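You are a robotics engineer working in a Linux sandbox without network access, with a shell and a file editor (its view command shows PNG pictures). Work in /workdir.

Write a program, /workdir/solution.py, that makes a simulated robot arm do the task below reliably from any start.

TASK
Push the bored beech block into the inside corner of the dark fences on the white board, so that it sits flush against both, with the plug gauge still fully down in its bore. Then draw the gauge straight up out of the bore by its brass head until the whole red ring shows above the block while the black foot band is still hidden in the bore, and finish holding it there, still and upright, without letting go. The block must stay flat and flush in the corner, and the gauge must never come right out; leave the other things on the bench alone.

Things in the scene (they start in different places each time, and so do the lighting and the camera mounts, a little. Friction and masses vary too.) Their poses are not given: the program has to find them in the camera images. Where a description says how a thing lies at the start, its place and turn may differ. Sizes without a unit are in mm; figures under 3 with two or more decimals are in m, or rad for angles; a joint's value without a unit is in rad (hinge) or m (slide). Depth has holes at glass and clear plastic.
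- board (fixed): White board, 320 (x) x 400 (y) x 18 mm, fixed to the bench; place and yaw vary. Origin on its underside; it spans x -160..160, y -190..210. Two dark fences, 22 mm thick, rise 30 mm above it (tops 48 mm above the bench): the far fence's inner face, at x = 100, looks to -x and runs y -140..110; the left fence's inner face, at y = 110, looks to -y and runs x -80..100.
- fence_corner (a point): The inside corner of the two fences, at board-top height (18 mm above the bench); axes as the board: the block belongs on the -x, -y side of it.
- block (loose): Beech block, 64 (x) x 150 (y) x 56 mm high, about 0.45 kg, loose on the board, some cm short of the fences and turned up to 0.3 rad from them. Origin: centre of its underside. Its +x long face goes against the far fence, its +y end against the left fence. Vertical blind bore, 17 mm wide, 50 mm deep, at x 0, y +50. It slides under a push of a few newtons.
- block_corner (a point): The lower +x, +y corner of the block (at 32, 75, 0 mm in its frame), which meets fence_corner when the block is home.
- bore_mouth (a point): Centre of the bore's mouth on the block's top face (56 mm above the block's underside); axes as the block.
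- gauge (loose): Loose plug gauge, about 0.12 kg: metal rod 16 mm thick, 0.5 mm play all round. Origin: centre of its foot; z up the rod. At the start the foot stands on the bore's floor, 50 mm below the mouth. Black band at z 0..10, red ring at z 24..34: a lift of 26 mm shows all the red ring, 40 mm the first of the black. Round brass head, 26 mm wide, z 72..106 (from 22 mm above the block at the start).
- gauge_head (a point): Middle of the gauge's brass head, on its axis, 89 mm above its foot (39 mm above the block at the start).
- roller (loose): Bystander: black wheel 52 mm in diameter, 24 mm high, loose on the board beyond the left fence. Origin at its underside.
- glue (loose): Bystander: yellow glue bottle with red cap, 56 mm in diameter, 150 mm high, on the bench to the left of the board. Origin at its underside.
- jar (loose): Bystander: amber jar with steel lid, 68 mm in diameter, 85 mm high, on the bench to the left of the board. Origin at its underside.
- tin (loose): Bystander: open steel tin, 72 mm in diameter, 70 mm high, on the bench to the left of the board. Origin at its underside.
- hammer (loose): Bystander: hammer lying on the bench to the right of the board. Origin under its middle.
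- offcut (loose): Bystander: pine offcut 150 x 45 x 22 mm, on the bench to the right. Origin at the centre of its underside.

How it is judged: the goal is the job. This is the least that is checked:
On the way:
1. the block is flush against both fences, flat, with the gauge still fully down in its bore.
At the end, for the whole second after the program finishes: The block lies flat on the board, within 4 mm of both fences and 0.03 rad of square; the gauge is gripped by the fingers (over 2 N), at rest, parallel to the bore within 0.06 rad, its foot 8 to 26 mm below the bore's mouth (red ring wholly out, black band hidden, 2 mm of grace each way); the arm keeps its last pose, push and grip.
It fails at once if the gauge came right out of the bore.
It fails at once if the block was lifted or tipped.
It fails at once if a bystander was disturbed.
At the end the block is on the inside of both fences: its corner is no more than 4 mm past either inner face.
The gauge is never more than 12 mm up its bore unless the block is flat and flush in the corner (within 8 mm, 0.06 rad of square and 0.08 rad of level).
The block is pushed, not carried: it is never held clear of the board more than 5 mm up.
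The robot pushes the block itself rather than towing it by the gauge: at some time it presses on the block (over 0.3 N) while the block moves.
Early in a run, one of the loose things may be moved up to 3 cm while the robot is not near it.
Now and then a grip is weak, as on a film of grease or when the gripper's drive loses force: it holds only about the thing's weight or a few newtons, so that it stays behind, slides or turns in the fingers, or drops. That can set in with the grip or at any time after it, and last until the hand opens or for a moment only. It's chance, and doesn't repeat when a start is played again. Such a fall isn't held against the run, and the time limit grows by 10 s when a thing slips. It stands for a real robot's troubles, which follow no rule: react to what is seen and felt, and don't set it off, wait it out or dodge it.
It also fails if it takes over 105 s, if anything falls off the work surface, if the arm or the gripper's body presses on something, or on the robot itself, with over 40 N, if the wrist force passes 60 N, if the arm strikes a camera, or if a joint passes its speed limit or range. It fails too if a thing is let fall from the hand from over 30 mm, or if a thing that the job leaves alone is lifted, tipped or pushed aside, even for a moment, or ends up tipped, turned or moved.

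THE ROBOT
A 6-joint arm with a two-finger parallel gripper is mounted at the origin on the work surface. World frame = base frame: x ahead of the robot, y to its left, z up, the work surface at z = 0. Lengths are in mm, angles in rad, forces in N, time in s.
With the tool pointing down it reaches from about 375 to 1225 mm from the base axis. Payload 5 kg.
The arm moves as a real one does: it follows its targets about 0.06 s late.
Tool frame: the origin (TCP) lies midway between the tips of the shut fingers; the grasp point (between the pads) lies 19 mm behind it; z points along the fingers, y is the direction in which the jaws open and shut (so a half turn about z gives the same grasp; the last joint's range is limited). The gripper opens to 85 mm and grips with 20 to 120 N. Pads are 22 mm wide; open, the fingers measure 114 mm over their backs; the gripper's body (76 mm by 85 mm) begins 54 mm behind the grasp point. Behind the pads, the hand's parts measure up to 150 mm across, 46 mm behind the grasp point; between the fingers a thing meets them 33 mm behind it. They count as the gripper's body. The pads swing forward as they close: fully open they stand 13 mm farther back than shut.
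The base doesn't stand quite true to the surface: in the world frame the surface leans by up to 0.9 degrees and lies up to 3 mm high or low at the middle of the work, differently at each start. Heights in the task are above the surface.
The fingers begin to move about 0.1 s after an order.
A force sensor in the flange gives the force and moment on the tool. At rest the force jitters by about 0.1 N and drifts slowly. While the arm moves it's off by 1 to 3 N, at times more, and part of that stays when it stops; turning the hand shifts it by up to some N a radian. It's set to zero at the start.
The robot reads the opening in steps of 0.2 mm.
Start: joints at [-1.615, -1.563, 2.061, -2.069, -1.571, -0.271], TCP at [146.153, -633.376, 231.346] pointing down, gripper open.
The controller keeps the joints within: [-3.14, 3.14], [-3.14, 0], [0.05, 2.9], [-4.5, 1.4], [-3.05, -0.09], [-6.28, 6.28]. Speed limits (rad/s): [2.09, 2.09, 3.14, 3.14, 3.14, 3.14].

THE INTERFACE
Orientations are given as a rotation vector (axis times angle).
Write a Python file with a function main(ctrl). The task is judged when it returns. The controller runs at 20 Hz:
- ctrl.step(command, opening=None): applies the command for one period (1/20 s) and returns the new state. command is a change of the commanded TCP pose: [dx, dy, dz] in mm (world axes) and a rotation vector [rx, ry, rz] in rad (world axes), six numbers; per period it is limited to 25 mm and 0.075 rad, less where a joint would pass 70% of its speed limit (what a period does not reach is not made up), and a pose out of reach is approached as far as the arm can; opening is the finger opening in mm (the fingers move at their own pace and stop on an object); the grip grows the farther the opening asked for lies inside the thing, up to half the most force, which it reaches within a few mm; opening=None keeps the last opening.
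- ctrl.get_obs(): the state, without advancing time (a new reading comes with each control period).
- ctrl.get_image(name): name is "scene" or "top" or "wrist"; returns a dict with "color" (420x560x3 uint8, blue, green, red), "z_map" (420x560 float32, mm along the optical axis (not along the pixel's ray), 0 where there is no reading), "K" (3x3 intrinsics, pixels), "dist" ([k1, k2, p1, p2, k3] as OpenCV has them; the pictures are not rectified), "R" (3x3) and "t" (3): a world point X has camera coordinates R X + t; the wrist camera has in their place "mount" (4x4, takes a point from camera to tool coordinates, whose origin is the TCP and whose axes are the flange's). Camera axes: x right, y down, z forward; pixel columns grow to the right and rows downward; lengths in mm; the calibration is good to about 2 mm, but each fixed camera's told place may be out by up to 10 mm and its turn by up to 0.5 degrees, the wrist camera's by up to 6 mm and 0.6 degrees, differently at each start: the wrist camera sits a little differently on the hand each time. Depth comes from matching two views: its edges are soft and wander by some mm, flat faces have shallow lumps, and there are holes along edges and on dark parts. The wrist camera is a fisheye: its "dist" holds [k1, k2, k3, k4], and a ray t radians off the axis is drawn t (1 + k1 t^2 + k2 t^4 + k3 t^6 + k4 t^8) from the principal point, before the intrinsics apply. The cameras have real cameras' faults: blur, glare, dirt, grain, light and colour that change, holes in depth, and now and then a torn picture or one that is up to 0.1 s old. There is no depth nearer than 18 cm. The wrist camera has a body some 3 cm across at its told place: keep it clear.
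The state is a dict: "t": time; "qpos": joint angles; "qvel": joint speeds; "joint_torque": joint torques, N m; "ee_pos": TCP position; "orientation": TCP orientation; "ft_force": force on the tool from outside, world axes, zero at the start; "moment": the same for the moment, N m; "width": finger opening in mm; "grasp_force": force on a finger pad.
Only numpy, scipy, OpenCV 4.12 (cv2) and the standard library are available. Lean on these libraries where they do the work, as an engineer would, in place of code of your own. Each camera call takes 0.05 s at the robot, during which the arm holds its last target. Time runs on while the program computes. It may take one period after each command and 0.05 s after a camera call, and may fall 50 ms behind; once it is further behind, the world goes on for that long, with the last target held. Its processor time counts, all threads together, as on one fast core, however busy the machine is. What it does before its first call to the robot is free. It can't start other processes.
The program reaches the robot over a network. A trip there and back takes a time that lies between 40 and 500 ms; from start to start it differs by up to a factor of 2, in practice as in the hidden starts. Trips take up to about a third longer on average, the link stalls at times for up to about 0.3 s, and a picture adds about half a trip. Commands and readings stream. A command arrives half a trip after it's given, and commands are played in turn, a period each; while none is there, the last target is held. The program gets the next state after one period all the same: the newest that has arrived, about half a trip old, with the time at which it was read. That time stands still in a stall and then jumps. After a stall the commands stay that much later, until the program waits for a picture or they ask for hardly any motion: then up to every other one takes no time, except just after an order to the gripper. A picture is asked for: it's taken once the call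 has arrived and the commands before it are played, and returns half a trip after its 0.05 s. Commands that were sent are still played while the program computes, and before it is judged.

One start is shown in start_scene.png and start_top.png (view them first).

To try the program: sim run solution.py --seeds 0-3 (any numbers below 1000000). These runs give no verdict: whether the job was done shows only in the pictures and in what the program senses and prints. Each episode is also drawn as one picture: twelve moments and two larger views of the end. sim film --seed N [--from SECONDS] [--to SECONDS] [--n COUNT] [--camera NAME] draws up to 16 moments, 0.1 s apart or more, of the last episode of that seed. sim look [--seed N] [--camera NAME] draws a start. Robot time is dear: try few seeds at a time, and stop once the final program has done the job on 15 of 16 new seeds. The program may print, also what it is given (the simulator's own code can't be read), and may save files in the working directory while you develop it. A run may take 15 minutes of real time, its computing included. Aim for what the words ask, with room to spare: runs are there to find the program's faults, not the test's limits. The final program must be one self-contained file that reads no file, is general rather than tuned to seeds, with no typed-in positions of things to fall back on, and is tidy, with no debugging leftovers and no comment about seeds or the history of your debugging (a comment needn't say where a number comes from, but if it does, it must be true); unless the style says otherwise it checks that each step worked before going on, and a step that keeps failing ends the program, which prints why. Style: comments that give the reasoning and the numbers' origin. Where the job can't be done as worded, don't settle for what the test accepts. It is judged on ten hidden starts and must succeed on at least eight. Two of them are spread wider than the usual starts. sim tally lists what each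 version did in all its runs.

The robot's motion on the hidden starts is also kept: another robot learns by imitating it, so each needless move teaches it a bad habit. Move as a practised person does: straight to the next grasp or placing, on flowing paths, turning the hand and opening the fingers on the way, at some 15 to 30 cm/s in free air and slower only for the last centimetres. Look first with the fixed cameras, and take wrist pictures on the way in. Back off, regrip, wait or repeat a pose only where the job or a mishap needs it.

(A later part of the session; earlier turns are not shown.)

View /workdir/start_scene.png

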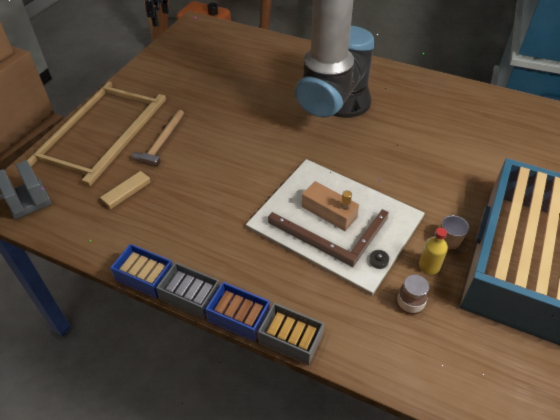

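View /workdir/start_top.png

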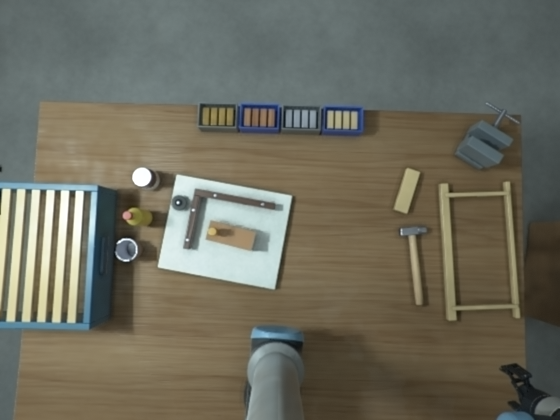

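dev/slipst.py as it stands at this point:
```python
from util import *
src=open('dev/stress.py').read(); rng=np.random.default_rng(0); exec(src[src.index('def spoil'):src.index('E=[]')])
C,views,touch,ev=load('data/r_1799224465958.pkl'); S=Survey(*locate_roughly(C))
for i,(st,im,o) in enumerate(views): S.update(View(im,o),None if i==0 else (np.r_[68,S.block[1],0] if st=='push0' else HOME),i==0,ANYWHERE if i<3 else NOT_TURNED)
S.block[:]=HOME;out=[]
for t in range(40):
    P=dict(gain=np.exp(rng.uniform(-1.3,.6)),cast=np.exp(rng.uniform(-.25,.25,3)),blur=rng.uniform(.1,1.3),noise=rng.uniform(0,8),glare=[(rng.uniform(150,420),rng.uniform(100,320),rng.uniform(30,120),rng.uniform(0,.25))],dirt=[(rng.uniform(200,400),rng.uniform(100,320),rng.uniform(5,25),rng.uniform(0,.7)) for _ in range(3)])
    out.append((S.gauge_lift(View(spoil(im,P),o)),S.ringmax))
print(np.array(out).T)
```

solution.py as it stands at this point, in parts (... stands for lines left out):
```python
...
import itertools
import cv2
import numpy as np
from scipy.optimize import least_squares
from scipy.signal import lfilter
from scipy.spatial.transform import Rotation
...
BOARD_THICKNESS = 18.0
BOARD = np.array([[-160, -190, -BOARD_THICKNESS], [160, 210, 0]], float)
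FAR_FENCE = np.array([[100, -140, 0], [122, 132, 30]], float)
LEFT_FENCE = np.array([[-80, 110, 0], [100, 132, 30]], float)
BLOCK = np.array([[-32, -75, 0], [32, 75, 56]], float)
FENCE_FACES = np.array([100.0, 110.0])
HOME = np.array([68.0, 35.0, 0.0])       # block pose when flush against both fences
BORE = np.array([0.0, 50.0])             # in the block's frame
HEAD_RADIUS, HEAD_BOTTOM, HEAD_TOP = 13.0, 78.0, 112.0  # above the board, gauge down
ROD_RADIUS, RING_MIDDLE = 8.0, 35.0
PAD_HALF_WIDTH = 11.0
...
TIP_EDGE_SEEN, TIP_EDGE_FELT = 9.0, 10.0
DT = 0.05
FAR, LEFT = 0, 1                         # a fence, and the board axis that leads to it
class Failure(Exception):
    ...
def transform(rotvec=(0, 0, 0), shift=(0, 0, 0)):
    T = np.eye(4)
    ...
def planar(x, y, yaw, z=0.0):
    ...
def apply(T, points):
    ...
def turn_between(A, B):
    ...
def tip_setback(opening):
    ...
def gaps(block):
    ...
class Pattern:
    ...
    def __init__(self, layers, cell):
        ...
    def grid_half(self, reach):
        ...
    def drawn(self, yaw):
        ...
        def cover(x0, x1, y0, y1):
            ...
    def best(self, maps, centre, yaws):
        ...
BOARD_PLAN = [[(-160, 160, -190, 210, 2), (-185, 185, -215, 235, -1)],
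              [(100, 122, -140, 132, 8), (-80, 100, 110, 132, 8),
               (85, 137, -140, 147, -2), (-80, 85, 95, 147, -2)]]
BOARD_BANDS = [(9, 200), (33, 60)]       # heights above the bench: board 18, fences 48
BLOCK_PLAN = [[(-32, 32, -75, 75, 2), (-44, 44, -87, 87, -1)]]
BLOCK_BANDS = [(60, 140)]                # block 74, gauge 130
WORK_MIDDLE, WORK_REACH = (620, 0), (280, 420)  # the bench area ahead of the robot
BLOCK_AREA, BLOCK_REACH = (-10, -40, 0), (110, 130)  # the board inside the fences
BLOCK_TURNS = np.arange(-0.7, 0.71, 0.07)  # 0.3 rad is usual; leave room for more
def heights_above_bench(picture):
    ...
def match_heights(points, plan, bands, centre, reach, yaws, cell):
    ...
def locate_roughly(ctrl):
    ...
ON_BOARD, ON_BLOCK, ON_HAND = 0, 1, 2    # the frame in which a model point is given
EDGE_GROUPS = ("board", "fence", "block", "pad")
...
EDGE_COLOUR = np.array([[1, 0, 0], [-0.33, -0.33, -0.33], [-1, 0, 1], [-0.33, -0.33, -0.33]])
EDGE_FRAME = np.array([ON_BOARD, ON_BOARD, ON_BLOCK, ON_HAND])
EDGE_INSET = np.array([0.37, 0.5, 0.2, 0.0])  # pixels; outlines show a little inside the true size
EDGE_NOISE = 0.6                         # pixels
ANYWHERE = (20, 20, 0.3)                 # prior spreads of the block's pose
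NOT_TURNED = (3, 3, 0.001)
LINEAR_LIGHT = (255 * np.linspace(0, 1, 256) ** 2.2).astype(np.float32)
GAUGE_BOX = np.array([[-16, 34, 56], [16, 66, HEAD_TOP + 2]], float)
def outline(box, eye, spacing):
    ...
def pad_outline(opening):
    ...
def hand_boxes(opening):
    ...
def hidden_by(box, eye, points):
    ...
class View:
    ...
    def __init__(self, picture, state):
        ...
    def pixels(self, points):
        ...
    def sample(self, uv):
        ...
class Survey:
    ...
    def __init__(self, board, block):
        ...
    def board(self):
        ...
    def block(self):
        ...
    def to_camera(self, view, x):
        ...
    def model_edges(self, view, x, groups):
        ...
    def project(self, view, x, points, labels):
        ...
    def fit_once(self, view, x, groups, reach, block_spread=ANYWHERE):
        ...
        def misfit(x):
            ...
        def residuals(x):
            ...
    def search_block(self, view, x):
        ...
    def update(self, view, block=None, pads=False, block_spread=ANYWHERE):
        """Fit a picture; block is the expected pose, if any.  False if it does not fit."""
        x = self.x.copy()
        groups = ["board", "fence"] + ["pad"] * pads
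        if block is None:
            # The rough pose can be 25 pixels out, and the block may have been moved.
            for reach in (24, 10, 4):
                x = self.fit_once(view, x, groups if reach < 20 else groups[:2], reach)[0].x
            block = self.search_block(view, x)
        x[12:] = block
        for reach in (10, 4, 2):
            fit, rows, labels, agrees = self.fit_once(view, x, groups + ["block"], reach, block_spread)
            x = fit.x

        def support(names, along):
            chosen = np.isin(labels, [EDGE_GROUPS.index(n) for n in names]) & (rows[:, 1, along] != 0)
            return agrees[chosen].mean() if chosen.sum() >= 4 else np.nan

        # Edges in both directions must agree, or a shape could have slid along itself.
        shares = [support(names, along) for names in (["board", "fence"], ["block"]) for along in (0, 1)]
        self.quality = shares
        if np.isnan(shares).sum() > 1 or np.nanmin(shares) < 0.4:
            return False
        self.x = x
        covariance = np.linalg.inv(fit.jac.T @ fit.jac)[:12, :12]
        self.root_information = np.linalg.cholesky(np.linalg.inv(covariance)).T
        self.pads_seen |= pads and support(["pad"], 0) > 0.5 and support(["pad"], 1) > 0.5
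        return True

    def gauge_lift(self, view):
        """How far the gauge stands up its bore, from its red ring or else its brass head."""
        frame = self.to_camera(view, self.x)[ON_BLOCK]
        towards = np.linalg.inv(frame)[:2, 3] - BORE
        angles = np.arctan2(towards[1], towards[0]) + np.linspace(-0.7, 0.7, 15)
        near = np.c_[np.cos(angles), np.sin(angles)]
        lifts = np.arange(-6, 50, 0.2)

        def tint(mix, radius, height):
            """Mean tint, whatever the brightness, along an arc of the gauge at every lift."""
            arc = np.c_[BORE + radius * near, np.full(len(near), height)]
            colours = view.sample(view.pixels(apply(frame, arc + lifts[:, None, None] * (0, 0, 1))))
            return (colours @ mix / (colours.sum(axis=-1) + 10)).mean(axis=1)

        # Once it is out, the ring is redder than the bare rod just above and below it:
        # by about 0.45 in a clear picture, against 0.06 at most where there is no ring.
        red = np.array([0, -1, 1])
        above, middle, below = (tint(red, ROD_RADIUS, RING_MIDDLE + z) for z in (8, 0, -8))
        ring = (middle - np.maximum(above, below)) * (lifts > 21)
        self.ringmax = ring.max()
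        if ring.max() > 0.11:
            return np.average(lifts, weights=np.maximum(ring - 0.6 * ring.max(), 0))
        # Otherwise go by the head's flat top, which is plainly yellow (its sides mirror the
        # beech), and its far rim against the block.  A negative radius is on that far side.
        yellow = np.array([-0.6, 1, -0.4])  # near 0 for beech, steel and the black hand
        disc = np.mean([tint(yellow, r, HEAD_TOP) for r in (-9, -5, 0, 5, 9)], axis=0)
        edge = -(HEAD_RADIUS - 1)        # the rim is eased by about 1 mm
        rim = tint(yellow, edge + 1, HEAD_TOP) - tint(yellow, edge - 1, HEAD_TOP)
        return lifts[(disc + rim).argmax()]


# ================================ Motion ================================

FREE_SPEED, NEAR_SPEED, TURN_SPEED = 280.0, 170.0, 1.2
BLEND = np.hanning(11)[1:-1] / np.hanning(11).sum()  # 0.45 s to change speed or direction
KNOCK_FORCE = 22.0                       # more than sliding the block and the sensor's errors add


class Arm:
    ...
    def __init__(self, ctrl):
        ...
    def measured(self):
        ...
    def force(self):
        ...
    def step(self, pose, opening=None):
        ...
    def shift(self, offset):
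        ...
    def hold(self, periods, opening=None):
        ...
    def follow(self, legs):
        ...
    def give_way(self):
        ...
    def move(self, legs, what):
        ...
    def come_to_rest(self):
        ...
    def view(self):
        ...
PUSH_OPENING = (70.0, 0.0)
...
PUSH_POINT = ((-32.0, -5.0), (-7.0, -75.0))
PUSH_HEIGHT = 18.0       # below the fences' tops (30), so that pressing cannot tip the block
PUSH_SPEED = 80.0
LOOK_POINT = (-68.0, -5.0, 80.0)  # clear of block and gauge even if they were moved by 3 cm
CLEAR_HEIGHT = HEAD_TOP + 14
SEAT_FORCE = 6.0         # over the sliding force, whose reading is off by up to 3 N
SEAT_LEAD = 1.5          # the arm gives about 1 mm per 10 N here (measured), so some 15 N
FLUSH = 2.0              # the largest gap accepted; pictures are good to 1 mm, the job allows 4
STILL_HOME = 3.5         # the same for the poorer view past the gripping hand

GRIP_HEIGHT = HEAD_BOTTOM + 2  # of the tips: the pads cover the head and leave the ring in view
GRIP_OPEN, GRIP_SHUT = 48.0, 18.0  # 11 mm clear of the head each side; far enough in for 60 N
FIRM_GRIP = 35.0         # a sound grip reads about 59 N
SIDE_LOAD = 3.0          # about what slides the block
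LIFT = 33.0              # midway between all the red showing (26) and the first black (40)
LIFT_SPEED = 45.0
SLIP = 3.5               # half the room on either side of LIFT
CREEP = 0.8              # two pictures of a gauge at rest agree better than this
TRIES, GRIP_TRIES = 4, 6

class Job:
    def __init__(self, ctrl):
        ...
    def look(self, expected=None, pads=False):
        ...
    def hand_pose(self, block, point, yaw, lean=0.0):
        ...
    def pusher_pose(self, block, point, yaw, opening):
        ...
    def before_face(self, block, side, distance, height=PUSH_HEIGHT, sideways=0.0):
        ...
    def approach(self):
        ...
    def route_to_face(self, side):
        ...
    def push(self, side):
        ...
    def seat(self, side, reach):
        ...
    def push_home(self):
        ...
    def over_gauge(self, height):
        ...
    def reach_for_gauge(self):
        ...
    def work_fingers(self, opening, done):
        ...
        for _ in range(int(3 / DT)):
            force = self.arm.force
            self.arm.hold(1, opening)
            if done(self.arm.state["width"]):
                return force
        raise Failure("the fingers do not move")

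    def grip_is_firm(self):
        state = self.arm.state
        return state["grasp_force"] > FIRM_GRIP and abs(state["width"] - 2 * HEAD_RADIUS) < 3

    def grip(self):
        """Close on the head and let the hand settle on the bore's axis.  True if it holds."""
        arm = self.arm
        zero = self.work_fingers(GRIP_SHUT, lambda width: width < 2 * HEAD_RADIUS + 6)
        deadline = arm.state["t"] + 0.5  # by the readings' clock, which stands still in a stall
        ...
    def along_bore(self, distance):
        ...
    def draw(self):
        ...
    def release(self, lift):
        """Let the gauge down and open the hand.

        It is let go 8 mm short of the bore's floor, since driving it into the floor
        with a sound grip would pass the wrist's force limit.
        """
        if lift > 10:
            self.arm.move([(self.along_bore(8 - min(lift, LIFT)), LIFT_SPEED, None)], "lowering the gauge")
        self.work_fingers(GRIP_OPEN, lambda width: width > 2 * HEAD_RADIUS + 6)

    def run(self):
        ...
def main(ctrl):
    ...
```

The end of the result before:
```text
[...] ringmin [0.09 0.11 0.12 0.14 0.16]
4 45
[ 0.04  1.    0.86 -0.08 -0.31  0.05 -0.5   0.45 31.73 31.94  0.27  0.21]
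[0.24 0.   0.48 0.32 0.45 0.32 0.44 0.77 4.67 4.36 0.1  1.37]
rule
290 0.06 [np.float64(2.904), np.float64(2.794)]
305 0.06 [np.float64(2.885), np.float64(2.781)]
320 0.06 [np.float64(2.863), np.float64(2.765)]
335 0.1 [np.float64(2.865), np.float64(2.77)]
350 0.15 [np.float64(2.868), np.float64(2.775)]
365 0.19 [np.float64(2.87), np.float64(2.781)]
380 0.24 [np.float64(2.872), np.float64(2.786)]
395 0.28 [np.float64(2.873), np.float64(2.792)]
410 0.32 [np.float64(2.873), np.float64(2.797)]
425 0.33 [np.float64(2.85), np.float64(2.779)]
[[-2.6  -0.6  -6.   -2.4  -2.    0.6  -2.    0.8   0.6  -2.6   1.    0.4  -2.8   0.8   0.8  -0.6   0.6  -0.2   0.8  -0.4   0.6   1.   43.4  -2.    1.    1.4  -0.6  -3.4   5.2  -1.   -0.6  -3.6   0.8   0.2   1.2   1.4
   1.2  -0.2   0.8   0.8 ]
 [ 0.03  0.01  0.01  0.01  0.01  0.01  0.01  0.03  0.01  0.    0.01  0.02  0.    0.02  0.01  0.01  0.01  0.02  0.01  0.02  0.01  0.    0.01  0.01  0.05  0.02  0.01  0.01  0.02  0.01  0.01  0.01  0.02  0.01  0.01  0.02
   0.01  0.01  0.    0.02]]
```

```bash
cd /workdir; python3 - <<'E'
s=open('solution.py').read()
def rep(a,b):
    global s
    assert s.count(a)==1,(s.count(a),a)
    s=s.replace(a,b)
a=s.index("        lifts = np.arange(-6, 50, 0.2)");b=s.index("# ================================ Motion")
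s=s[:a]+'''        lifts = np.arange(-4, 42, 0.2)

        def colours(radius, height):
            """Along an arc round the bore, at every lift; a negative radius is the far side."""
            arc = np.c_[BORE + radius * near, np.full(len(near), height)]
            return view.sample(view.pixels(apply(frame, arc + lifts[:, None, None] * (0, 0, 1))))

        def redness(radius, height):
            return (colours(radius, height) @ (0, -1, 1)).mean(axis=1)

        def yellowness(radius):
            top = colours(radius, HEAD_TOP)  # beech, steel and the black hand give about 0
            return (top @ (-0.6, 1, -0.4) / (top.sum(axis=-1) + 10)).mean(axis=1)

        # Once it is out, the ring is redder than the bare rod just above and below it.
        # Measured against the beech beside the bore, that holds in shade and under glare.
        above, middle, below = (redness(ROD_RADIUS, RING_MIDDLE + z) for z in (8, 0, -8))
        ring = (middle - np.maximum(above, below)) * (lifts > 21)
        beech = redness(18, BLOCK[1, 2])[np.abs(lifts).argmin()]
        self.ringmax = ring.max() / max(beech, 2)
        if ring.max() > 0.7 * max(beech, 2):
            return np.average(lifts, weights=np.maximum(ring - 0.6 * ring.max(), 0))
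        # Otherwise go by the head's flat top, which is plainly yellow (its sides mirror
        # the beech), and by its far rim, which is eased by about 1 mm.
        disc = np.mean([yellowness(r) for r in (-9, -5, 0, 5, 9)], axis=0)
        rim = yellowness(2 - HEAD_RADIUS) - yellowness(-HEAD_RADIUS)
        return lifts[(disc + rim).argmax()]


'''+s[b:]
rep('''    def grip_is_firm(self):
        state = self.arm.state
        return state["grasp_force"] > FIRM_GRIP and abs(state["width"] - 2 * HEAD_RADIUS) < 3
''','''    def head_in_fingers(self):
        return abs(self.arm.state["width"] - HELD_WIDTH) < 1.2

    def grip_is_firm(self):
        return self.head_in_fingers() and self.arm.state["grasp_force"] > FIRM_GRIP
''')
rep("SIDE_LOAD =","HELD_WIDTH = 25.0        # the 26 mm head reads 24.5 in a sound grip, 25.4 in a weak one\nSIDE_LOAD =")
rep("if lift > 10:","if lift > 10 and self.head_in_fingers():")
open('solution.py','w').write(s)
E
python3 dev/stress.py 0; python3 dev/stress.py 1; python3 dev/slipst.py
python3 - <<'E'
import pickle,glob,numpy as np
for f in sorted(glob.glob('/workdir/data/r_*.pkl')):
    o=[e[3] for e in pickle.load(open(f,'rb')) if e[0]=='step' and e[3]['grasp_force']>30]
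    if o: print(f[-10:],sorted({round(x['width'],1) for x in o}),round(min(x['grasp_force'] for x in o)),round(max(x['grasp_force'] for x in o)))
E
```

```text
714095.pkl 2 [True, True, True, True] [-0.48  1.    1.92  0.89  0.48 -0.43 -0.01  0.86 33.02 33.2   1.35  0.18] gain 1.65 blur 0.9 noise 4.8
ringmin [0.77 0.88 0.96 0.97 0.99]
1 45
[-0.    1.    0.89 -0.01 -0.27  0.05 -0.47  0.36 33.39 33.4   2.46  0.01]
[0.23 0.   0.4  0.3  0.41 0.24 0.35 0.56 0.52 0.57 3.65 0.17]
875267.pkl 4 [True, True, True, True] [ 0.82  1.    2.29 -1.   -1.47 -0.97 -2.14  1.94 32.71 32.6   7.69 -0.11] gain 1.77 blur 1.2 noise 7.1
875624.pkl 1 [True, True, True, True] [ 0.3   1.    1.23 -0.45 -0.67 -0.52 -0.96 -0.54 34.81 33.65  1.44 -1.16] gain 0.36 blur 0.7 noise 5.8
892445.pkl 3 [True, True, True, True] [ 0.75  1.    1.1  -0.71 -1.23 -0.48 -1.31  0.42 29.8  30.    0.57  0.2 ] gain 1.78 blur 1.1 noise 6.9
893086.pkl 2 [True, True, True, True] [ 0.44  1.    2.29 -0.53 -0.82 -0.37 -1.47 -0.03 33.55 33.47  0.95 -0.08] gain 1.49 blur 1.3 noise 3.3
ringmin [0.57 0.8  0.8  0.89 0.93]
4 45
[ 0.04  1.    0.86 -0.08 -0.31  0.05 -0.5   0.45 33.39 33.37  2.47 -0.02]
[0.24 0.   0.48 0.32 0.45 0.32 0.44 0.77 0.8  0.73 2.49 0.23]
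[[-2.6  -0.6   2.8  -2.4  -2.    0.6  -2.    0.8   0.6  -2.6   1.    0.4  -2.8   0.8   0.8  -0.6   0.6  -0.2   0.8  -0.4   0.6   1.   -0.8  -2.    1.    1.4  -0.6  -3.4   5.2  -1.   -0.6  -3.6   0.8   0.2   1.2   1.4
   1.2  -0.2   0.8   0.8 ]
 [ 0.1  -0.    0.08 -0.   -0.   -0.   -0.   -0.   -0.   -0.   -0.    0.02 -0.   -0.    0.01 -0.   -0.    0.09 -0.   -0.   -0.   -0.    0.04 -0.   -0.   -0.   -0.   -0.   -0.   -0.   -0.    0.08 -0.   -0.   -0.   -0.
   0.03  0.03  0.01 -0.  ]]
442380.pkl [24.5, 25.0] 36 59
448954.pkl [24.5] 59 59
465958.pkl [24.5] 59 59
714095.pkl [24.5] 59 59
714693.pkl [24.5] 59 59
715141.pkl [24.5] 59 59
858423.pkl [24.3, 24.5, 25.0] 33 59
875267.pkl [24.5] 59 59
875624.pkl [24.5] 59 60
877294.pkl [24.5] 59 59
877885.pkl [24.5] 59 60
892445.pkl [24.5] 59 59
893086.pkl [24.3, 24.5] 59 60
```

```bash
cd /workdir; python3 - <<'E'
s=open('solution.py').read()
def rep(a,b):
    global s
    assert s.count(a)==1,(s.count(a),a)
    s=s.replace(a,b)
rep("        self.ringmax = ring.max() / max(beech, 2)\n","")
rep("        self.quality = shares\n","")
rep("if ring.max() > 0.7 * max(beech, 2):","if ring.max() > 0.4 * max(beech, 2):  # usually over 1 with the ring out, 0.1 at most without")
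open('solution.py','w').write(s)
E
cat solution.py; for k in 0 1; do cat solution.py - dev/rec_tail.py > dev/mv$k.py <<E

_lr=locate_roughly
def locate_roughly(ctrl):
    B,k=_lr(ctrl); return B,k+[(30,12,.1),(-25,-22,-.1)][$k]
E
sim run dev/mv$k.py --seeds $((11+k*4)); done
```

```text
"""Push the bored block into the corner of the fences, then draw its plug gauge.

A fixed camera places the board and block roughly.  The wrist camera then fits the
known shapes to the edges it sees, the finger pads included, which also tells where
it really sits on the hand.  The block is pushed to the far fence with two fingers,
then along it to the left fence with the fingers shut; each push ends by feel.  The
gauge is gripped, raised, and looked at to make sure that it came along.

Units are mm, rad, N and s.  "Board frame" is the task's, but with z = 0 on the
board's top.  A block pose is (x, y, yaw) in that frame.
"""
import itertools

import cv2
import numpy as np
from scipy.optimize import least_squares
from scipy.signal import lfilter
from scipy.spatial.transform import Rotation

cv2.setNumThreads(1)  # the processor time of all threads counts

# ---- Shapes, from the task's text; a box is (low corner, high corner) ----
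BOARD_THICKNESS = 18.0
BOARD = np.array([[-160, -190, -BOARD_THICKNESS], [160, 210, 0]], float)
FAR_FENCE = np.array([[100, -140, 0], [122, 132, 30]], float)
LEFT_FENCE = np.array([[-80, 110, 0], [100, 132, 30]], float)
BLOCK = np.array([[-32, -75, 0], [32, 75, 56]], float)
FENCE_FACES = np.array([100.0, 110.0])
HOME = np.array([68.0, 35.0, 0.0])       # block pose when flush against both fences
BORE = np.array([0.0, 50.0])             # in the block's frame
HEAD_RADIUS, HEAD_BOTTOM, HEAD_TOP = 13.0, 78.0, 112.0  # above the board, gauge down
ROD_RADIUS, RING_MIDDLE = 8.0, 35.0
PAD_HALF_WIDTH = 11.0
# The pads' tips are eased.  From fits to pictures and from touch: their leading edge is
# seen 9 mm from the tool's axis, and the leaning hand pushes as if it were at 10 mm.
TIP_EDGE_SEEN, TIP_EDGE_FELT = 9.0, 10.0

DT = 0.05
FAR, LEFT = 0, 1                         # a fence, and the board axis that leads to it


class Failure(Exception):
    """A step did not work and cannot be put right."""


# =============================== Geometry ===============================

def transform(rotvec=(0, 0, 0), shift=(0, 0, 0)):
    T = np.eye(4)
    T[:3, :3] = cv2.Rodrigues(np.array(rotvec, float))[0]
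    T[:3, 3] = shift
    return T


def planar(x, y, yaw, z=0.0):
    return transform((0, 0, yaw), (x, y, z))


def apply(T, points):
    return np.asarray(points, float) @ T[:3, :3].T + T[:3, 3]


def turn_between(A, B):
    """Rotation vector, in world axes, that turns pose A into pose B."""
    return Rotation.from_matrix(B[:3, :3] @ A[:3, :3].T).as_rotvec()


def tip_setback(opening):
    """How far the tips stand behind the TCP: they swing on an arc, 13 mm when wide open."""
    return 13.0 * ((opening / 2 - 5) ** 2 - 25) / (37.5 ** 2 - 25)


def gaps(block):
    """Widest gap along the block's face to the far fence and to the left fence."""
    corners = apply(planar(*block), [(32, -75, 0), (32, 75, 0), (-32, 75, 0)])
    return FENCE_FACES - (corners[:2, 0].min(), corners[1:, 1].min())


# ======================= Rough places, fixed camera =======================

class Pattern:
    """A plan view made of weighted rectangles, one list per layer, to slide over maps."""

    def __init__(self, layers, cell):
        self.layers, self.cell = layers, cell
        radius = max(np.hypot(np.abs(r[:2]).max(), np.abs(r[2:4]).max())
                     for layer in layers for r in layer)
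        self.half = int(radius / cell) + 1

    def grid_half(self, reach):
        return self.half + np.ceil(np.divide(reach, self.cell)).astype(int)

    def drawn(self, yaw):
        axis = np.arange(-self.half, self.half + 1, dtype=np.float32) * self.cell
        c, s = np.float32(np.cos(yaw)), np.float32(np.sin(yaw))
        x, y = c * axis[:, None] + s * axis, c * axis - s * axis[:, None]

        def cover(x0, x1, y0, y1):
            depth = np.minimum(np.minimum(x - x0, x1 - x), np.minimum(y - y0, y1 - y))
            return np.clip(depth / self.cell + 0.5, 0, 1)

        image = np.dstack([sum(r[4] * cover(*r[:4]) for r in layer) for layer in self.layers])
        return image / np.abs(image).sum()

    def best(self, maps, centre, yaws):
        """Best (score, (x, y, yaw)) in maps centred on centre; a perfect match scores 1."""
        found = []
        for yaw in yaws:
            scores = cv2.matchTemplate(maps.astype(np.float32), self.drawn(yaw), cv2.TM_CCORR)
            _, score, _, (j, i) = cv2.minMaxLoc(scores)
            offset = (np.array([i, j]) - np.array(scores.shape) // 2) * self.cell
            found.append((score, (*(np.array(centre[:2]) + offset), yaw)))
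        return max(found)


# Each shape counts for, and a rim round it against: weight 2 inside on top of -1 overall.
BOARD_PLAN = [[(-160, 160, -190, 210, 2), (-185, 185, -215, 235, -1)],
              [(100, 122, -140, 132, 8), (-80, 100, 110, 132, 8),
               (85, 137, -140, 147, -2), (-80, 85, 95, 147, -2)]]
BOARD_BANDS = [(9, 200), (33, 60)]       # heights above the bench: board 18, fences 48
BLOCK_PLAN = [[(-32, 32, -75, 75, 2), (-44, 44, -87, 87, -1)]]
BLOCK_BANDS = [(60, 140)]                # block 74, gauge 130
WORK_MIDDLE, WORK_REACH = (620, 0), (280, 420)  # the bench area ahead of the robot
BLOCK_AREA, BLOCK_REACH = (-10, -40, 0), (110, 130)  # the board inside the fences
BLOCK_TURNS = np.arange(-0.7, 0.71, 0.07)  # 0.3 rad is usual; leave room for more


def heights_above_bench(picture):
    """Depth readings as (x, y, height above the bench plane fitted to them)."""
    v, u = np.nonzero(picture["z_map"] > 0)
    rays = cv2.undistortPoints(np.c_[u, v].astype(np.float32)[:, None],
                               picture["K"], picture["dist"])[:, 0]
    points = np.c_[rays, np.ones(len(u))] * picture["z_map"][v, u, None]
    points = (points - picture["t"]) @ picture["R"]
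    points = points[(np.abs(points - (*WORK_MIDDLE, 50)) < (500, 700, 100)).all(axis=1)]
    low = points[np.abs(points[:, 2]) < 40][::7]
    if len(low) < 500:
        return np.empty((0, 3))
    design = np.c_[low[:, :2], np.ones(len(low))]
    plane = np.array([0, 0, np.median(low[:, 2])])
    for tolerance in (12, 8, 5, 5):
        near = np.abs(design @ plane - low[:, 2]) < tolerance
        plane = np.linalg.lstsq(design[near], low[near, 2], rcond=None)[0]
    points[:, 2] -= points[:, :2] @ plane[:2] + plane[2]
    return points


def match_heights(points, plan, bands, centre, reach, yaws, cell):
    """Match a plan to maps that are +1 in a height band, -1 outside and 0 in depth holes."""
    pattern = Pattern(plan, cell)
    half = pattern.grid_half(reach)
    shape = 2 * half + 1
    cells = np.rint((points[:, :2] - centre[:2]) / cell).astype(int) + half
    inside = ((cells >= 0) & (cells < shape)).all(axis=1)
    index, z = np.ravel_multi_index(cells[inside].T, shape), points[inside, 2]
    count = np.maximum(np.bincount(index, minlength=shape.prod()), 1)
    maps = [np.bincount(index, np.where((z > low) & (z < high), 1.0, -1.0), shape.prod()) / count
            for low, high in bands]
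    return pattern.best(np.dstack([m.reshape(shape) for m in maps]), centre, yaws)


def locate_roughly(ctrl):
    """World pose of the board and the block's pose on it, good to 1 or 2 cm."""
    for camera in ("top", "scene", "top", "scene"):
        points = heights_above_bench(ctrl.get_image(camera))
        _, board = match_heights(points, BOARD_PLAN, BOARD_BANDS, WORK_MIDDLE, WORK_REACH,
                                 np.arange(-np.pi, np.pi, 0.13), 16)
        board_score, board = match_heights(points, BOARD_PLAN, BOARD_BANDS, board, (24, 24),
                                           board[2] + np.arange(-0.1, 0.11, 0.02), 5)
        board = planar(*board, BOARD_THICKNESS)
        points[:, :2] = apply(np.linalg.inv(board), points)[:, :2]
        block_score, block = match_heights(points, BLOCK_PLAN, BLOCK_BANDS, BLOCK_AREA,
                                           BLOCK_REACH, BLOCK_TURNS, 5)
        if board_score > 0.45 and block_score > 0.35:
            return board, np.array(block)
    raise Failure("the fixed cameras do not show the board with the block on it")


# ======================== Fine places, wrist camera ========================

ON_BOARD, ON_BLOCK, ON_HAND = 0, 1, 2    # the frame in which a model point is given
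EDGE_GROUPS = ("board", "fence", "block", "pad")
# Per group, the mix of blue, green and red that is higher inside the shape than outside.
EDGE_COLOUR = np.array([[1, 0, 0], [-0.33, -0.33, -0.33], [-1, 0, 1], [-0.33, -0.33, -0.33]])
EDGE_FRAME = np.array([ON_BOARD, ON_BOARD, ON_BLOCK, ON_HAND])
EDGE_INSET = np.array([0.37, 0.5, 0.2, 0.0])  # pixels; outlines show a little inside the true size
EDGE_NOISE = 0.6                         # pixels
ANYWHERE = (20, 20, 0.3)                 # prior spreads of the block's pose
NOT_TURNED = (3, 3, 0.001)
LINEAR_LIGHT = (255 * np.linspace(0, 1, 256) ** 2.2).astype(np.float32)
GAUGE_BOX = np.array([[-16, 34, 56], [16, 66, HEAD_TOP + 2]], float)


def outline(box, eye, spacing):
    """Points along a box's silhouette from eye: rows of point, tangent, inward direction."""
    rows = []
    for along in range(3):
        a, b = (along + 1) % 3, (along + 2) % 3
        length = box[1, along] - box[0, along]
        count = max(int(length / spacing), 1)
        for i, j in itertools.product((0, 1), repeat=2):
            sign_a, sign_b = 2 * i - 1, 2 * j - 1
            before_a, before_b = (eye[a] - box[i, a]) * sign_a, (eye[b] - box[j, b]) * sign_b
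            if (before_a > 0) == (before_b > 0):
                continue                 # both faces at this edge show, or neither does
            edge = np.zeros((count, 3, 3))
            edge[:, 0, along] = box[0, along] + (np.arange(count) + 1) * length / (count + 1)
            edge[:, 0, a], edge[:, 0, b] = box[i, a], box[j, b]
            edge[:, 1, along] = 1
            edge[:, 2, a], edge[:, 2, b] = -sign_a, -sign_b
            # A face seen at under 14 degrees mirrors the board and loses its own colour.
            rows.append(edge[max(before_a, before_b) > 0.25 * np.linalg.norm(edge[:, 0] - eye, axis=1)])
    return np.concatenate(rows)


def pad_outline(opening):
    """The same for the pads' free edges: the tip's, and the gripping face's lower one."""
    rows = []
    z = -tip_setback(opening)
    for side in (-1, 1):
        y = side * opening / 2
        rows += [[(TIP_EDGE_SEEN, y + side * d, z), (0, 1, 0), (-1, 0, -1)]
                 for d in np.linspace(2, 5, 6)]
        rows += [[(x, y, z), (1, 0, 0), (0, side, 0)] for x in np.linspace(-8, 6, 8)]
        rows += [[(-PAD_HALF_WIDTH, y, z - d), (0, 0, 1), (0, side, 0)]
                 for d in np.linspace(4, 28, 6)]
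    return np.array(rows, float)


def hand_boxes(opening):
    """Fingers, linkage and body in the tool frame, with some mm to spare."""
    fingers = opening / 2 + 20
    return np.array([[[-14, -fingers, -60], [14, fingers, 2 - tip_setback(opening)]],
                     [[-20, -80, -130], [20, 80, -42]],
                     [[-32, -48, -250], [32, 48, -72]]], float)


def hidden_by(box, eye, points):
    """Which sight lines from eye to the points pass through the box."""
    with np.errstate(divide="ignore", invalid="ignore"):
        t = (box[:, None] - eye) / (points - eye)
    enter, leave = t.min(axis=0).max(axis=1), t.max(axis=0).min(axis=1)
    return (enter < leave) & (enter < 1) & (leave > 0)


class View:
    """A wrist picture and the state of the hand that took it."""

    def __init__(self, picture, state):
        self.K, self.dist, self.mount = picture["K"], picture["dist"], picture["mount"]
        # A blurred edge is centred in linear light, not in the picture's gamma-coded values.
        self.colour = cv2.GaussianBlur(cv2.LUT(picture["color"], LINEAR_LIGHT), (0, 0), 0.8)
        self.hand = transform(state["orientation"], state["ee_pos"])
        self.opening = state["width"]

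    def pixels(self, points):
        """Project points given in the camera's frame."""
        flat = np.ascontiguousarray(points, float).reshape(-1, 1, 3)
        uv = cv2.fisheye.projectPoints(flat, np.zeros(3), np.zeros(3), self.K, self.dist)[0]
        return uv.reshape(*points.shape[:-1], 2)

    def sample(self, uv):
        """Colours at a two-dimensional array of pixel positions."""
        return cv2.remap(self.colour, uv.astype(np.float32), None, cv2.INTER_LINEAR,
                         borderMode=cv2.BORDER_REPLICATE)


class Survey:
    """Board pose and camera mount, sharpened by every picture, and the block's latest pose.

    The unknowns are a turn and a shift of the mount (0:6), the same for the board (6:12),
    and the block's pose (12:15).  What a picture tells about the first twelve is kept as
    the next one's prior.  Pictures with the hand turned tell the bench's lean apart from
    the mount's, and the pads tie the camera to the fingers.
    """

    def __init__(self, board, block):
        self.rough_board = board
        self.x = np.r_[np.zeros(12), block]
        # Spreads from the task's tolerances: mount 0.6 deg and 6 mm; bench 0.9 deg and 3 mm.
        spread = np.r_[[0.005] * 3, [3.0] * 3, 0.009, 0.009, 0.04, 15.0, 15.0, 3.0]
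        self.root_information = np.diag(1 / spread)
        self.pads_seen = False

    @property
    def board(self):
        return self.rough_board @ transform(self.x[6:9], self.x[9:12])

    @property
    def block(self):
        return self.x[12:]

    def to_camera(self, view, x):
        """Transforms into the camera's frame from the board's, the block's and the tool's."""
        hand = np.linalg.inv(view.mount @ transform(x[0:3], x[3:6]))
        board = hand @ np.linalg.inv(view.hand) @ self.rough_board @ transform(x[6:9], x[9:12])
        return np.array([board, board @ planar(*x[12:]), hand])

    def model_edges(self, view, x, groups):
        """Visible outline points of the groups: rows as from outline(), and their groups."""
        frames = self.to_camera(view, x)
        back = np.linalg.inv(frames)
        eyes = back[:, :3, 3]
        solids = [(FAR_FENCE, ON_BOARD), (LEFT_FENCE, ON_BOARD), (BLOCK, ON_BLOCK),
                  (GAUGE_BOX, ON_BLOCK)] + [(box, ON_HAND) for box in hand_boxes(view.opening)]
        rows, labels = [], []
        for name, box, spacing in (("board", BOARD, 12), ("fence", FAR_FENCE, 7),
                                   ("fence", LEFT_FENCE, 7), ("block", BLOCK, 4)):
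            if name not in groups:
                continue
            group = EDGE_GROUPS.index(name)
            frame = EDGE_FRAME[group]
            edges = outline(box, eyes[frame], spacing)
            points = apply(frames[frame], edges[:, 0])
            # Within 63 degrees of the axis the picture is lit and sharp all round.
            seen = points[:, 2] > 0.45 * np.linalg.norm(points, axis=1)
            for solid, its_frame in solids:
                if solid is not box:
                    # A near miss spoils an edge as well; the block may touch the fences.
                    grown = solid + np.array([[-2], [2]]) * (name != "block")
< truncated lines 321-554 >
... pads cover the head and leave the ring in view
GRIP_OPEN, GRIP_SHUT = 48.0, 18.0  # 11 mm clear of the head each side; far enough in for 60 N
FIRM_GRIP = 35.0         # a sound grip reads about 59 N
HELD_WIDTH = 25.0        # the 26 mm head reads 24.5 in a sound grip, 25.4 in a weak one
SIDE_LOAD = 3.0          # about what slides the block
LIFT = 33.0              # midway between all the red showing (26) and the first black (40)
LIFT_SPEED = 45.0
SLIP = 3.5               # half the room on either side of LIFT
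CREEP = 0.8              # two pictures of a gauge at rest agree better than this
TRIES, GRIP_TRIES = 4, 6


class Job:
    def __init__(self, ctrl):
        self.arm = Arm(ctrl)
        self.survey = Survey(*locate_roughly(ctrl))
        self.side = None                 # the fence towards which the hand is set to push

    def look(self, expected=None, pads=False):
        """Bring the survey up to date from a wrist picture."""
        for failures in range(TRIES):
            if failures > 1:             # not just a torn picture: glare or dirt, so draw back
                back = self.arm.target @ transform(shift=(-12, 0, -12))
                self.arm.move([(back, PUSH_SPEED, None)], "drawing back for a better view")
                self.arm.come_to_rest()
            view = self.arm.view()
            if self.survey.update(view, expected, pads):
                return
            if expected is not None and self.survey.update(view, None, pads):
                return
        raise Failure("the wrist camera's pictures do not fit the board and block")

    def hand_pose(self, block, point, yaw, lean=0.0):
        """TCP at a point of the block's frame, the camera's side of the hand towards yaw."""
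        return (self.survey.board @ planar(*block) @ planar(*point[:2], yaw, point[2])
                @ transform((0, -lean, 0)) @ transform((np.pi, 0, 0)))

    def pusher_pose(self, block, point, yaw, opening):
        """The pads' leading edge at a point of the block's frame, the hand leaning back.

        The lean makes the tips alone touch the block and keeps the hand's body off the
        gauge.  It also folds the elbow, so it is eased off where the point is so near
        the base that the elbow would pass 2.88 rad (its limit is 2.9).
        """
        radius = np.linalg.norm(self.hand_pose(block, point, yaw)[:2, 3])
        lean = np.clip((radius - 300) / 340, 0.06, 0.33)
        return (self.hand_pose(block, point, yaw, lean)
                @ transform(shift=(-TIP_EDGE_FELT, 0, tip_setback(opening))))

    def before_face(self, block, side, distance, height=PUSH_HEIGHT, sideways=0.0):
        point = np.array([*PUSH_POINT[side], height])
        point[side] -= distance
        point[1 - side] += sideways
        return self.pusher_pose(block, point, side * np.pi / 2, PUSH_OPENING[side])

    def approach(self):
        """Swing round the base to just behind the block, and take the first wrist picture."""
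        start = self.arm.target
        goal = self.pusher_pose(self.survey.block, LOOK_POINT, 0, PUSH_OPENING[FAR])
        turn = turn_between(start, goal)
        a, b = (np.array([np.hypot(*T[:2, 3]), np.arctan2(T[1, 3], T[0, 3]), T[2, 3]])
                for T in (start, goal))
        legs = []
        for share in np.linspace(0, 1, 13)[1:]:
            # Height is lost mostly at the end, so that the hand passes high over the bench.
            radius, bearing, z = a + (b - a) * (share, share, share ** 4)
            pose = transform(turn * share) @ start
            pose[:3, 3] = radius * np.cos(bearing), radius * np.sin(bearing), z
            legs.append((pose, FREE_SPEED, None if legs else PUSH_OPENING[FAR]))
        self.arm.move(legs, "coming to the board")
        self.arm.come_to_rest()
        self.look(pads=True)
        if np.linalg.norm(self.arm.measured[:3, 3] - self.arm.target[:3, 3]) > 2:
            raise Failure("the arm cannot reach behind the block")

    def route_to_face(self, side):
        """Legs from wherever the hand is to 1 cm before the face that is to be pushed."""
        block, opening = self.survey.block, PUSH_OPENING[side]
        if self.side == side:
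            return []
        if self.side is None:
            here = apply(np.linalg.inv(self.survey.board), self.arm.target[:3, 3])
            height = max(here[2], BLOCK[1, 2] + 10)
            high = height > HEAD_TOP     # coming from the gauge: stay above it until clear
            return [(self.before_face(block, side, 30 if high else 20, height if high else 60),
                     NEAR_SPEED, opening),
                    (self.before_face(block, side, 12, PUSH_HEIGHT + 2), NEAR_SPEED, None)]
        # Straight back off the face, then round the free corner, turning on the way.
        corner = [self.pusher_pose(block, (-56, -70, 30), 0.55, 0),
                  self.pusher_pose(block, (-38, -100, 30), 1.15, 0)]
        first, second = corner if side == LEFT else corner[::-1]
        return [(self.before_face(block, self.side, 12, PUSH_HEIGHT + 2), PUSH_SPEED, None),
                (first, NEAR_SPEED, 0.0), (second, NEAR_SPEED, None),
                (self.before_face(block, side, 14), NEAR_SPEED, opening)]

    def push(self, side):
        """Push the block up to one fence, seat it by feel, and look where it ended."""
        block = self.survey.block.copy()
        goal = np.array([*block[:2], 0.0])
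        goal[side] = HOME[side]
        # The smooth push stops short of the fence by more than the survey can be wrong.
        margin = 2.0 if self.survey.pads_seen else 8.0
        travel = goal[side] - block[side] - margin
        legs = self.route_to_face(side)
        if travel > 0:
            # Meet the face gently and square on, and have the block straight by mid-way.
            halfway = np.r_[(block[:2] + goal[:2]) / 2, 0]
            legs.append((self.before_face(block, side, 0), PUSH_SPEED / 2, None))
            if travel > 15:
                legs.append((self.before_face(halfway, side, margin), PUSH_SPEED, None))
        # Along the far fence, bearing 1 mm towards it keeps the block's tail against it.
        end = self.before_face(goal, side, margin, sideways=1.0 if side == LEFT else 0.0)
        if not self.arm.follow(legs + [(end, PUSH_SPEED, None)]):
            if np.linalg.norm(self.arm.target[:3, 3] - end[:3, 3]) > 10:  # not the fence, come early
                raise Failure("the hand or the block met something during the push")
        self.side = side
        self.seat(side, 2 * margin + 3)
        self.look(goal)

    def seat(self, side, reach):
        """Creep on until the fence pushes back.

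        Readings come up to a second late and the contact is stiff, so the target is never
        let more than SEAT_LEAD ahead of the place last reported.  That bounds the force
        whatever the link does.  Moving along the leaning hand's x axis, a little upward,
        keeps the tips from wedging down the block's face as the arm gives.
        """
        arm = self.arm
        ahead, direction = self.survey.board[:3, side], arm.target[:3, 0]
        forces, places = [], []
        while True:
            forces.append(-arm.force @ ahead)
            places.append(arm.target[:3, 3] @ ahead)
            # The sensor's zero wanders by up to 10 N as the hand turns, so the fence is
            # known by a rise over the first readings, taken while the block still slid.
            felt = forces[-1] - np.median(forces[:7]) > SEAT_FORCE
            stuck = len(places) > 30 and places[-1] - places[-30] < 0.3
            if felt or stuck or places[-1] - places[0] > reach:
                return
            lead = places[-1] - arm.state["ee_pos"] @ ahead
            arm.shift(direction * np.clip(SEAT_LEAD - lead, 0, 0.4))

    def push_home(self):
        for pushes in itertools.count():
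            open_sides = np.flatnonzero(gaps(self.survey.block) > FLUSH)
            if not len(open_sides):
                break
            if pushes == 6:
                raise Failure(f"the block will not go home: gaps {gaps(self.survey.block).round(1)} mm")
            self.push(int(open_sides[0]))
        # Against both fences, the block's place is known better than any picture shows it.
        self.survey.block[:] = HOME

    def over_gauge(self, height):
        return self.hand_pose(HOME, (*BORE, height), np.pi / 2)

    def reach_for_gauge(self):
        """Back off the block, arc over it and come down round the gauge's head."""
        side, legs = self.side, []
        if side is not None:
            waypoint = ((-50, 0, CLEAR_HEIGHT), (-4, -15, CLEAR_HEIGHT - 6))[side]
            legs = [(self.before_face(HOME, side, 10, PUSH_HEIGHT + 2), PUSH_SPEED, None),
                    (self.before_face(HOME, side, 12, BLOCK[1, 2] + 16), NEAR_SPEED, GRIP_OPEN),
                    (self.hand_pose(HOME, waypoint, np.pi / 2, 0.12), NEAR_SPEED, None)]
        self.side = None
        legs += [(self.over_gauge(CLEAR_HEIGHT), NEAR_SPEED, None if legs else GRIP_OPEN),
                 (self.over_gauge(GRIP_HEIGHT), PUSH_SPEED, None)]
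        self.arm.move(legs, "reaching for the gauge")

    def work_fingers(self, opening, done):
        """Order an opening and wait until done(width); returns the last force before that."""
        for _ in range(int(3 / DT)):
            force = self.arm.force
            self.arm.hold(1, opening)
            if done(self.arm.state["width"]):
                return force
        raise Failure("the fingers do not move")

    def head_in_fingers(self):
        return abs(self.arm.state["width"] - HELD_WIDTH) < 1.2

    def grip_is_firm(self):
        return self.head_in_fingers() and self.arm.state["grasp_force"] > FIRM_GRIP

    def grip(self):
        """Close on the head and let the hand settle on the bore's axis.  True if it holds."""
        arm = self.arm
        zero = self.work_fingers(GRIP_SHUT, lambda width: width < 2 * HEAD_RADIUS + 6)
        deadline = arm.state["t"] + 0.5  # by the readings' clock, which stands still in a stall
        while not self.grip_is_firm() and arm.state["t"] < deadline:
            arm.hold(1)
        # A side load would make the rod bind and lift the block.  The arm gives under
        # it, so moving the target to where the hand has been pushed lets it die away.
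        for _ in range(int(3 / DT)):
            if np.linalg.norm((arm.force - zero)[:2]) < SIDE_LOAD:
                break
            arm.shift(np.clip(arm.state["ee_pos"] - arm.target[:3, 3], -0.2, 0.2) * (1, 1, 0))
        return self.grip_is_firm()

    def along_bore(self, distance):
        return transform(shift=self.survey.board[:3, 2] * distance) @ self.arm.target

    def draw(self):
        """Raise the gripped gauge; returns its lift and what went wrong, if anything."""
        self.arm.move([(self.along_bore(LIFT), LIFT_SPEED, None)], "drawing the gauge")
        self.arm.come_to_rest()
        lift = before = None
        for _ in range(TRIES):
            view = self.arm.view()
            if lift is None:
                # Little of the block shows past the hand: enough for its place, not its turn.
                self.survey.update(view, HOME, block_spread=NOT_TURNED)
                gap = gaps(self.survey.block).max()
                if gap < STILL_HOME:
                    self.survey.block[:] = HOME
            before, lift = lift, self.survey.gauge_lift(view)
            if before is not None and abs(lift - before) < CREEP:
                break
        else:
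            return lift, "the gauge keeps sliding in the fingers"
        if gap >= STILL_HOME:
            return lift, f"the block has moved {gap:.1f} mm out of the corner"
        if abs(lift - LIFT) > SLIP:
            return lift, f"the gauge slipped and stands {lift:.0f} mm up"
        if not self.grip_is_firm():
            return lift, "the grip has gone weak"
        return lift, None

    def release(self, lift):
        """Let the gauge down and open the hand.

        It is let go 8 mm short of the bore's floor, since driving it into the floor
        with a sound grip would pass the wrist's force limit.
        """
        if lift > 10 and self.head_in_fingers():
            self.arm.move([(self.along_bore(8 - min(lift, LIFT)), LIFT_SPEED, None)], "lowering the gauge")
        self.work_fingers(GRIP_OPEN, lambda width: width > 2 * HEAD_RADIUS + 6)

    def run(self):
        self.approach()
        self.push_home()
        self.reach_for_gauge()
        for tries_left in reversed(range(GRIP_TRIES)):
            lift, trouble = self.draw() if self.grip() else (0, "the grip is weak")
            if trouble is None:
                print(f"Done: the block is home and the gauge is held {lift:.0f} mm up its bore.")
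                return
            if not tries_left:
                raise Failure(trouble)
            print(f"Trying again: {trouble}.")
            self.release(lift)
            if gaps(self.survey.block).max() > FLUSH:
                self.arm.move([(self.over_gauge(CLEAR_HEIGHT), PUSH_SPEED, None)], "leaving the gauge")
                self.arm.come_to_rest()
                self.push_home()
                self.reach_for_gauge()
            else:
                self.arm.move([(self.over_gauge(GRIP_HEIGHT), PUSH_SPEED, None)], "reaching for the gauge")


def main(ctrl):
    try:
        Job(ctrl).run()
    except Failure as failure:
        print("Stopped:", failure)
seed 11: ran (17.02 s, 0.17 s of it while the program computed)
  peaks (forces smoothed over 0.04 s; joint_speed as a share of its limit): {'wrist_N': 18.5, 'joint_speed': 0.58}
  printed:
    t=3.6 fit True gaps [100.28  57.06] yaw -0.210 mount [-2.27 -4.24 -3.94] tilt [-7.02 -3.64]
    t=6.9 fit True gaps [ 0.02 48.63] yaw -0.002 mount [-2.27 -4.   -3.9 ] tilt [-6.13 -4.95]
    t=10.9 fit True gaps [-0.38  0.03] yaw 0.002 mount [-1.47 -3.63 -3.71] tilt [-4.73 -9.58]
    t=15.4 fit True gaps [-0.37  0.43] yaw -0.000 mount [-0.92 -3.66 -3.81] tilt [-2.79 -8.34]
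    Done: the block is home and the gauge is held 33 mm up its bore.
    /workdir/data/r_1799225068306.pkl
seed 11 drawn, picture: /workdir/pics/film_20_11.png
1 run
seed 15: ran (17.43 s, 0.17 s of it while the program computed)
  peaks (forces smoothed over 0.04 s; joint_speed as a share of its limit): {'wrist_N': 17.56, 'joint_speed': 0.53}
  printed:
    t=3.4 fit True gaps [71.72 94.85] yaw -0.081 mount [3.82 0.   2.58] tilt [13.2   2.96]
    t=6.9 fit True gaps [-0.33 92.07] yaw 0.001 mount [4.14 1.08 2.21] tilt [12.8  -4.32]
    t=11.5 fit True gaps [-0.66 -0.17] yaw 0.000 mount [3.85 1.26 2.44] tilt [10.83 -4.88]
    t=15.9 fit True gaps [-0.56  0.65] yaw 0.000 mount [4.29 1.21 2.56] tilt [12.47 -3.79]
    Done: the block is home and the gauge is held 33 mm up its bore.
    /workdir/data/r_1799225087245.pkl
seed 15 drawn, picture: /workdir/pics/film_21_15.png
1 run
```

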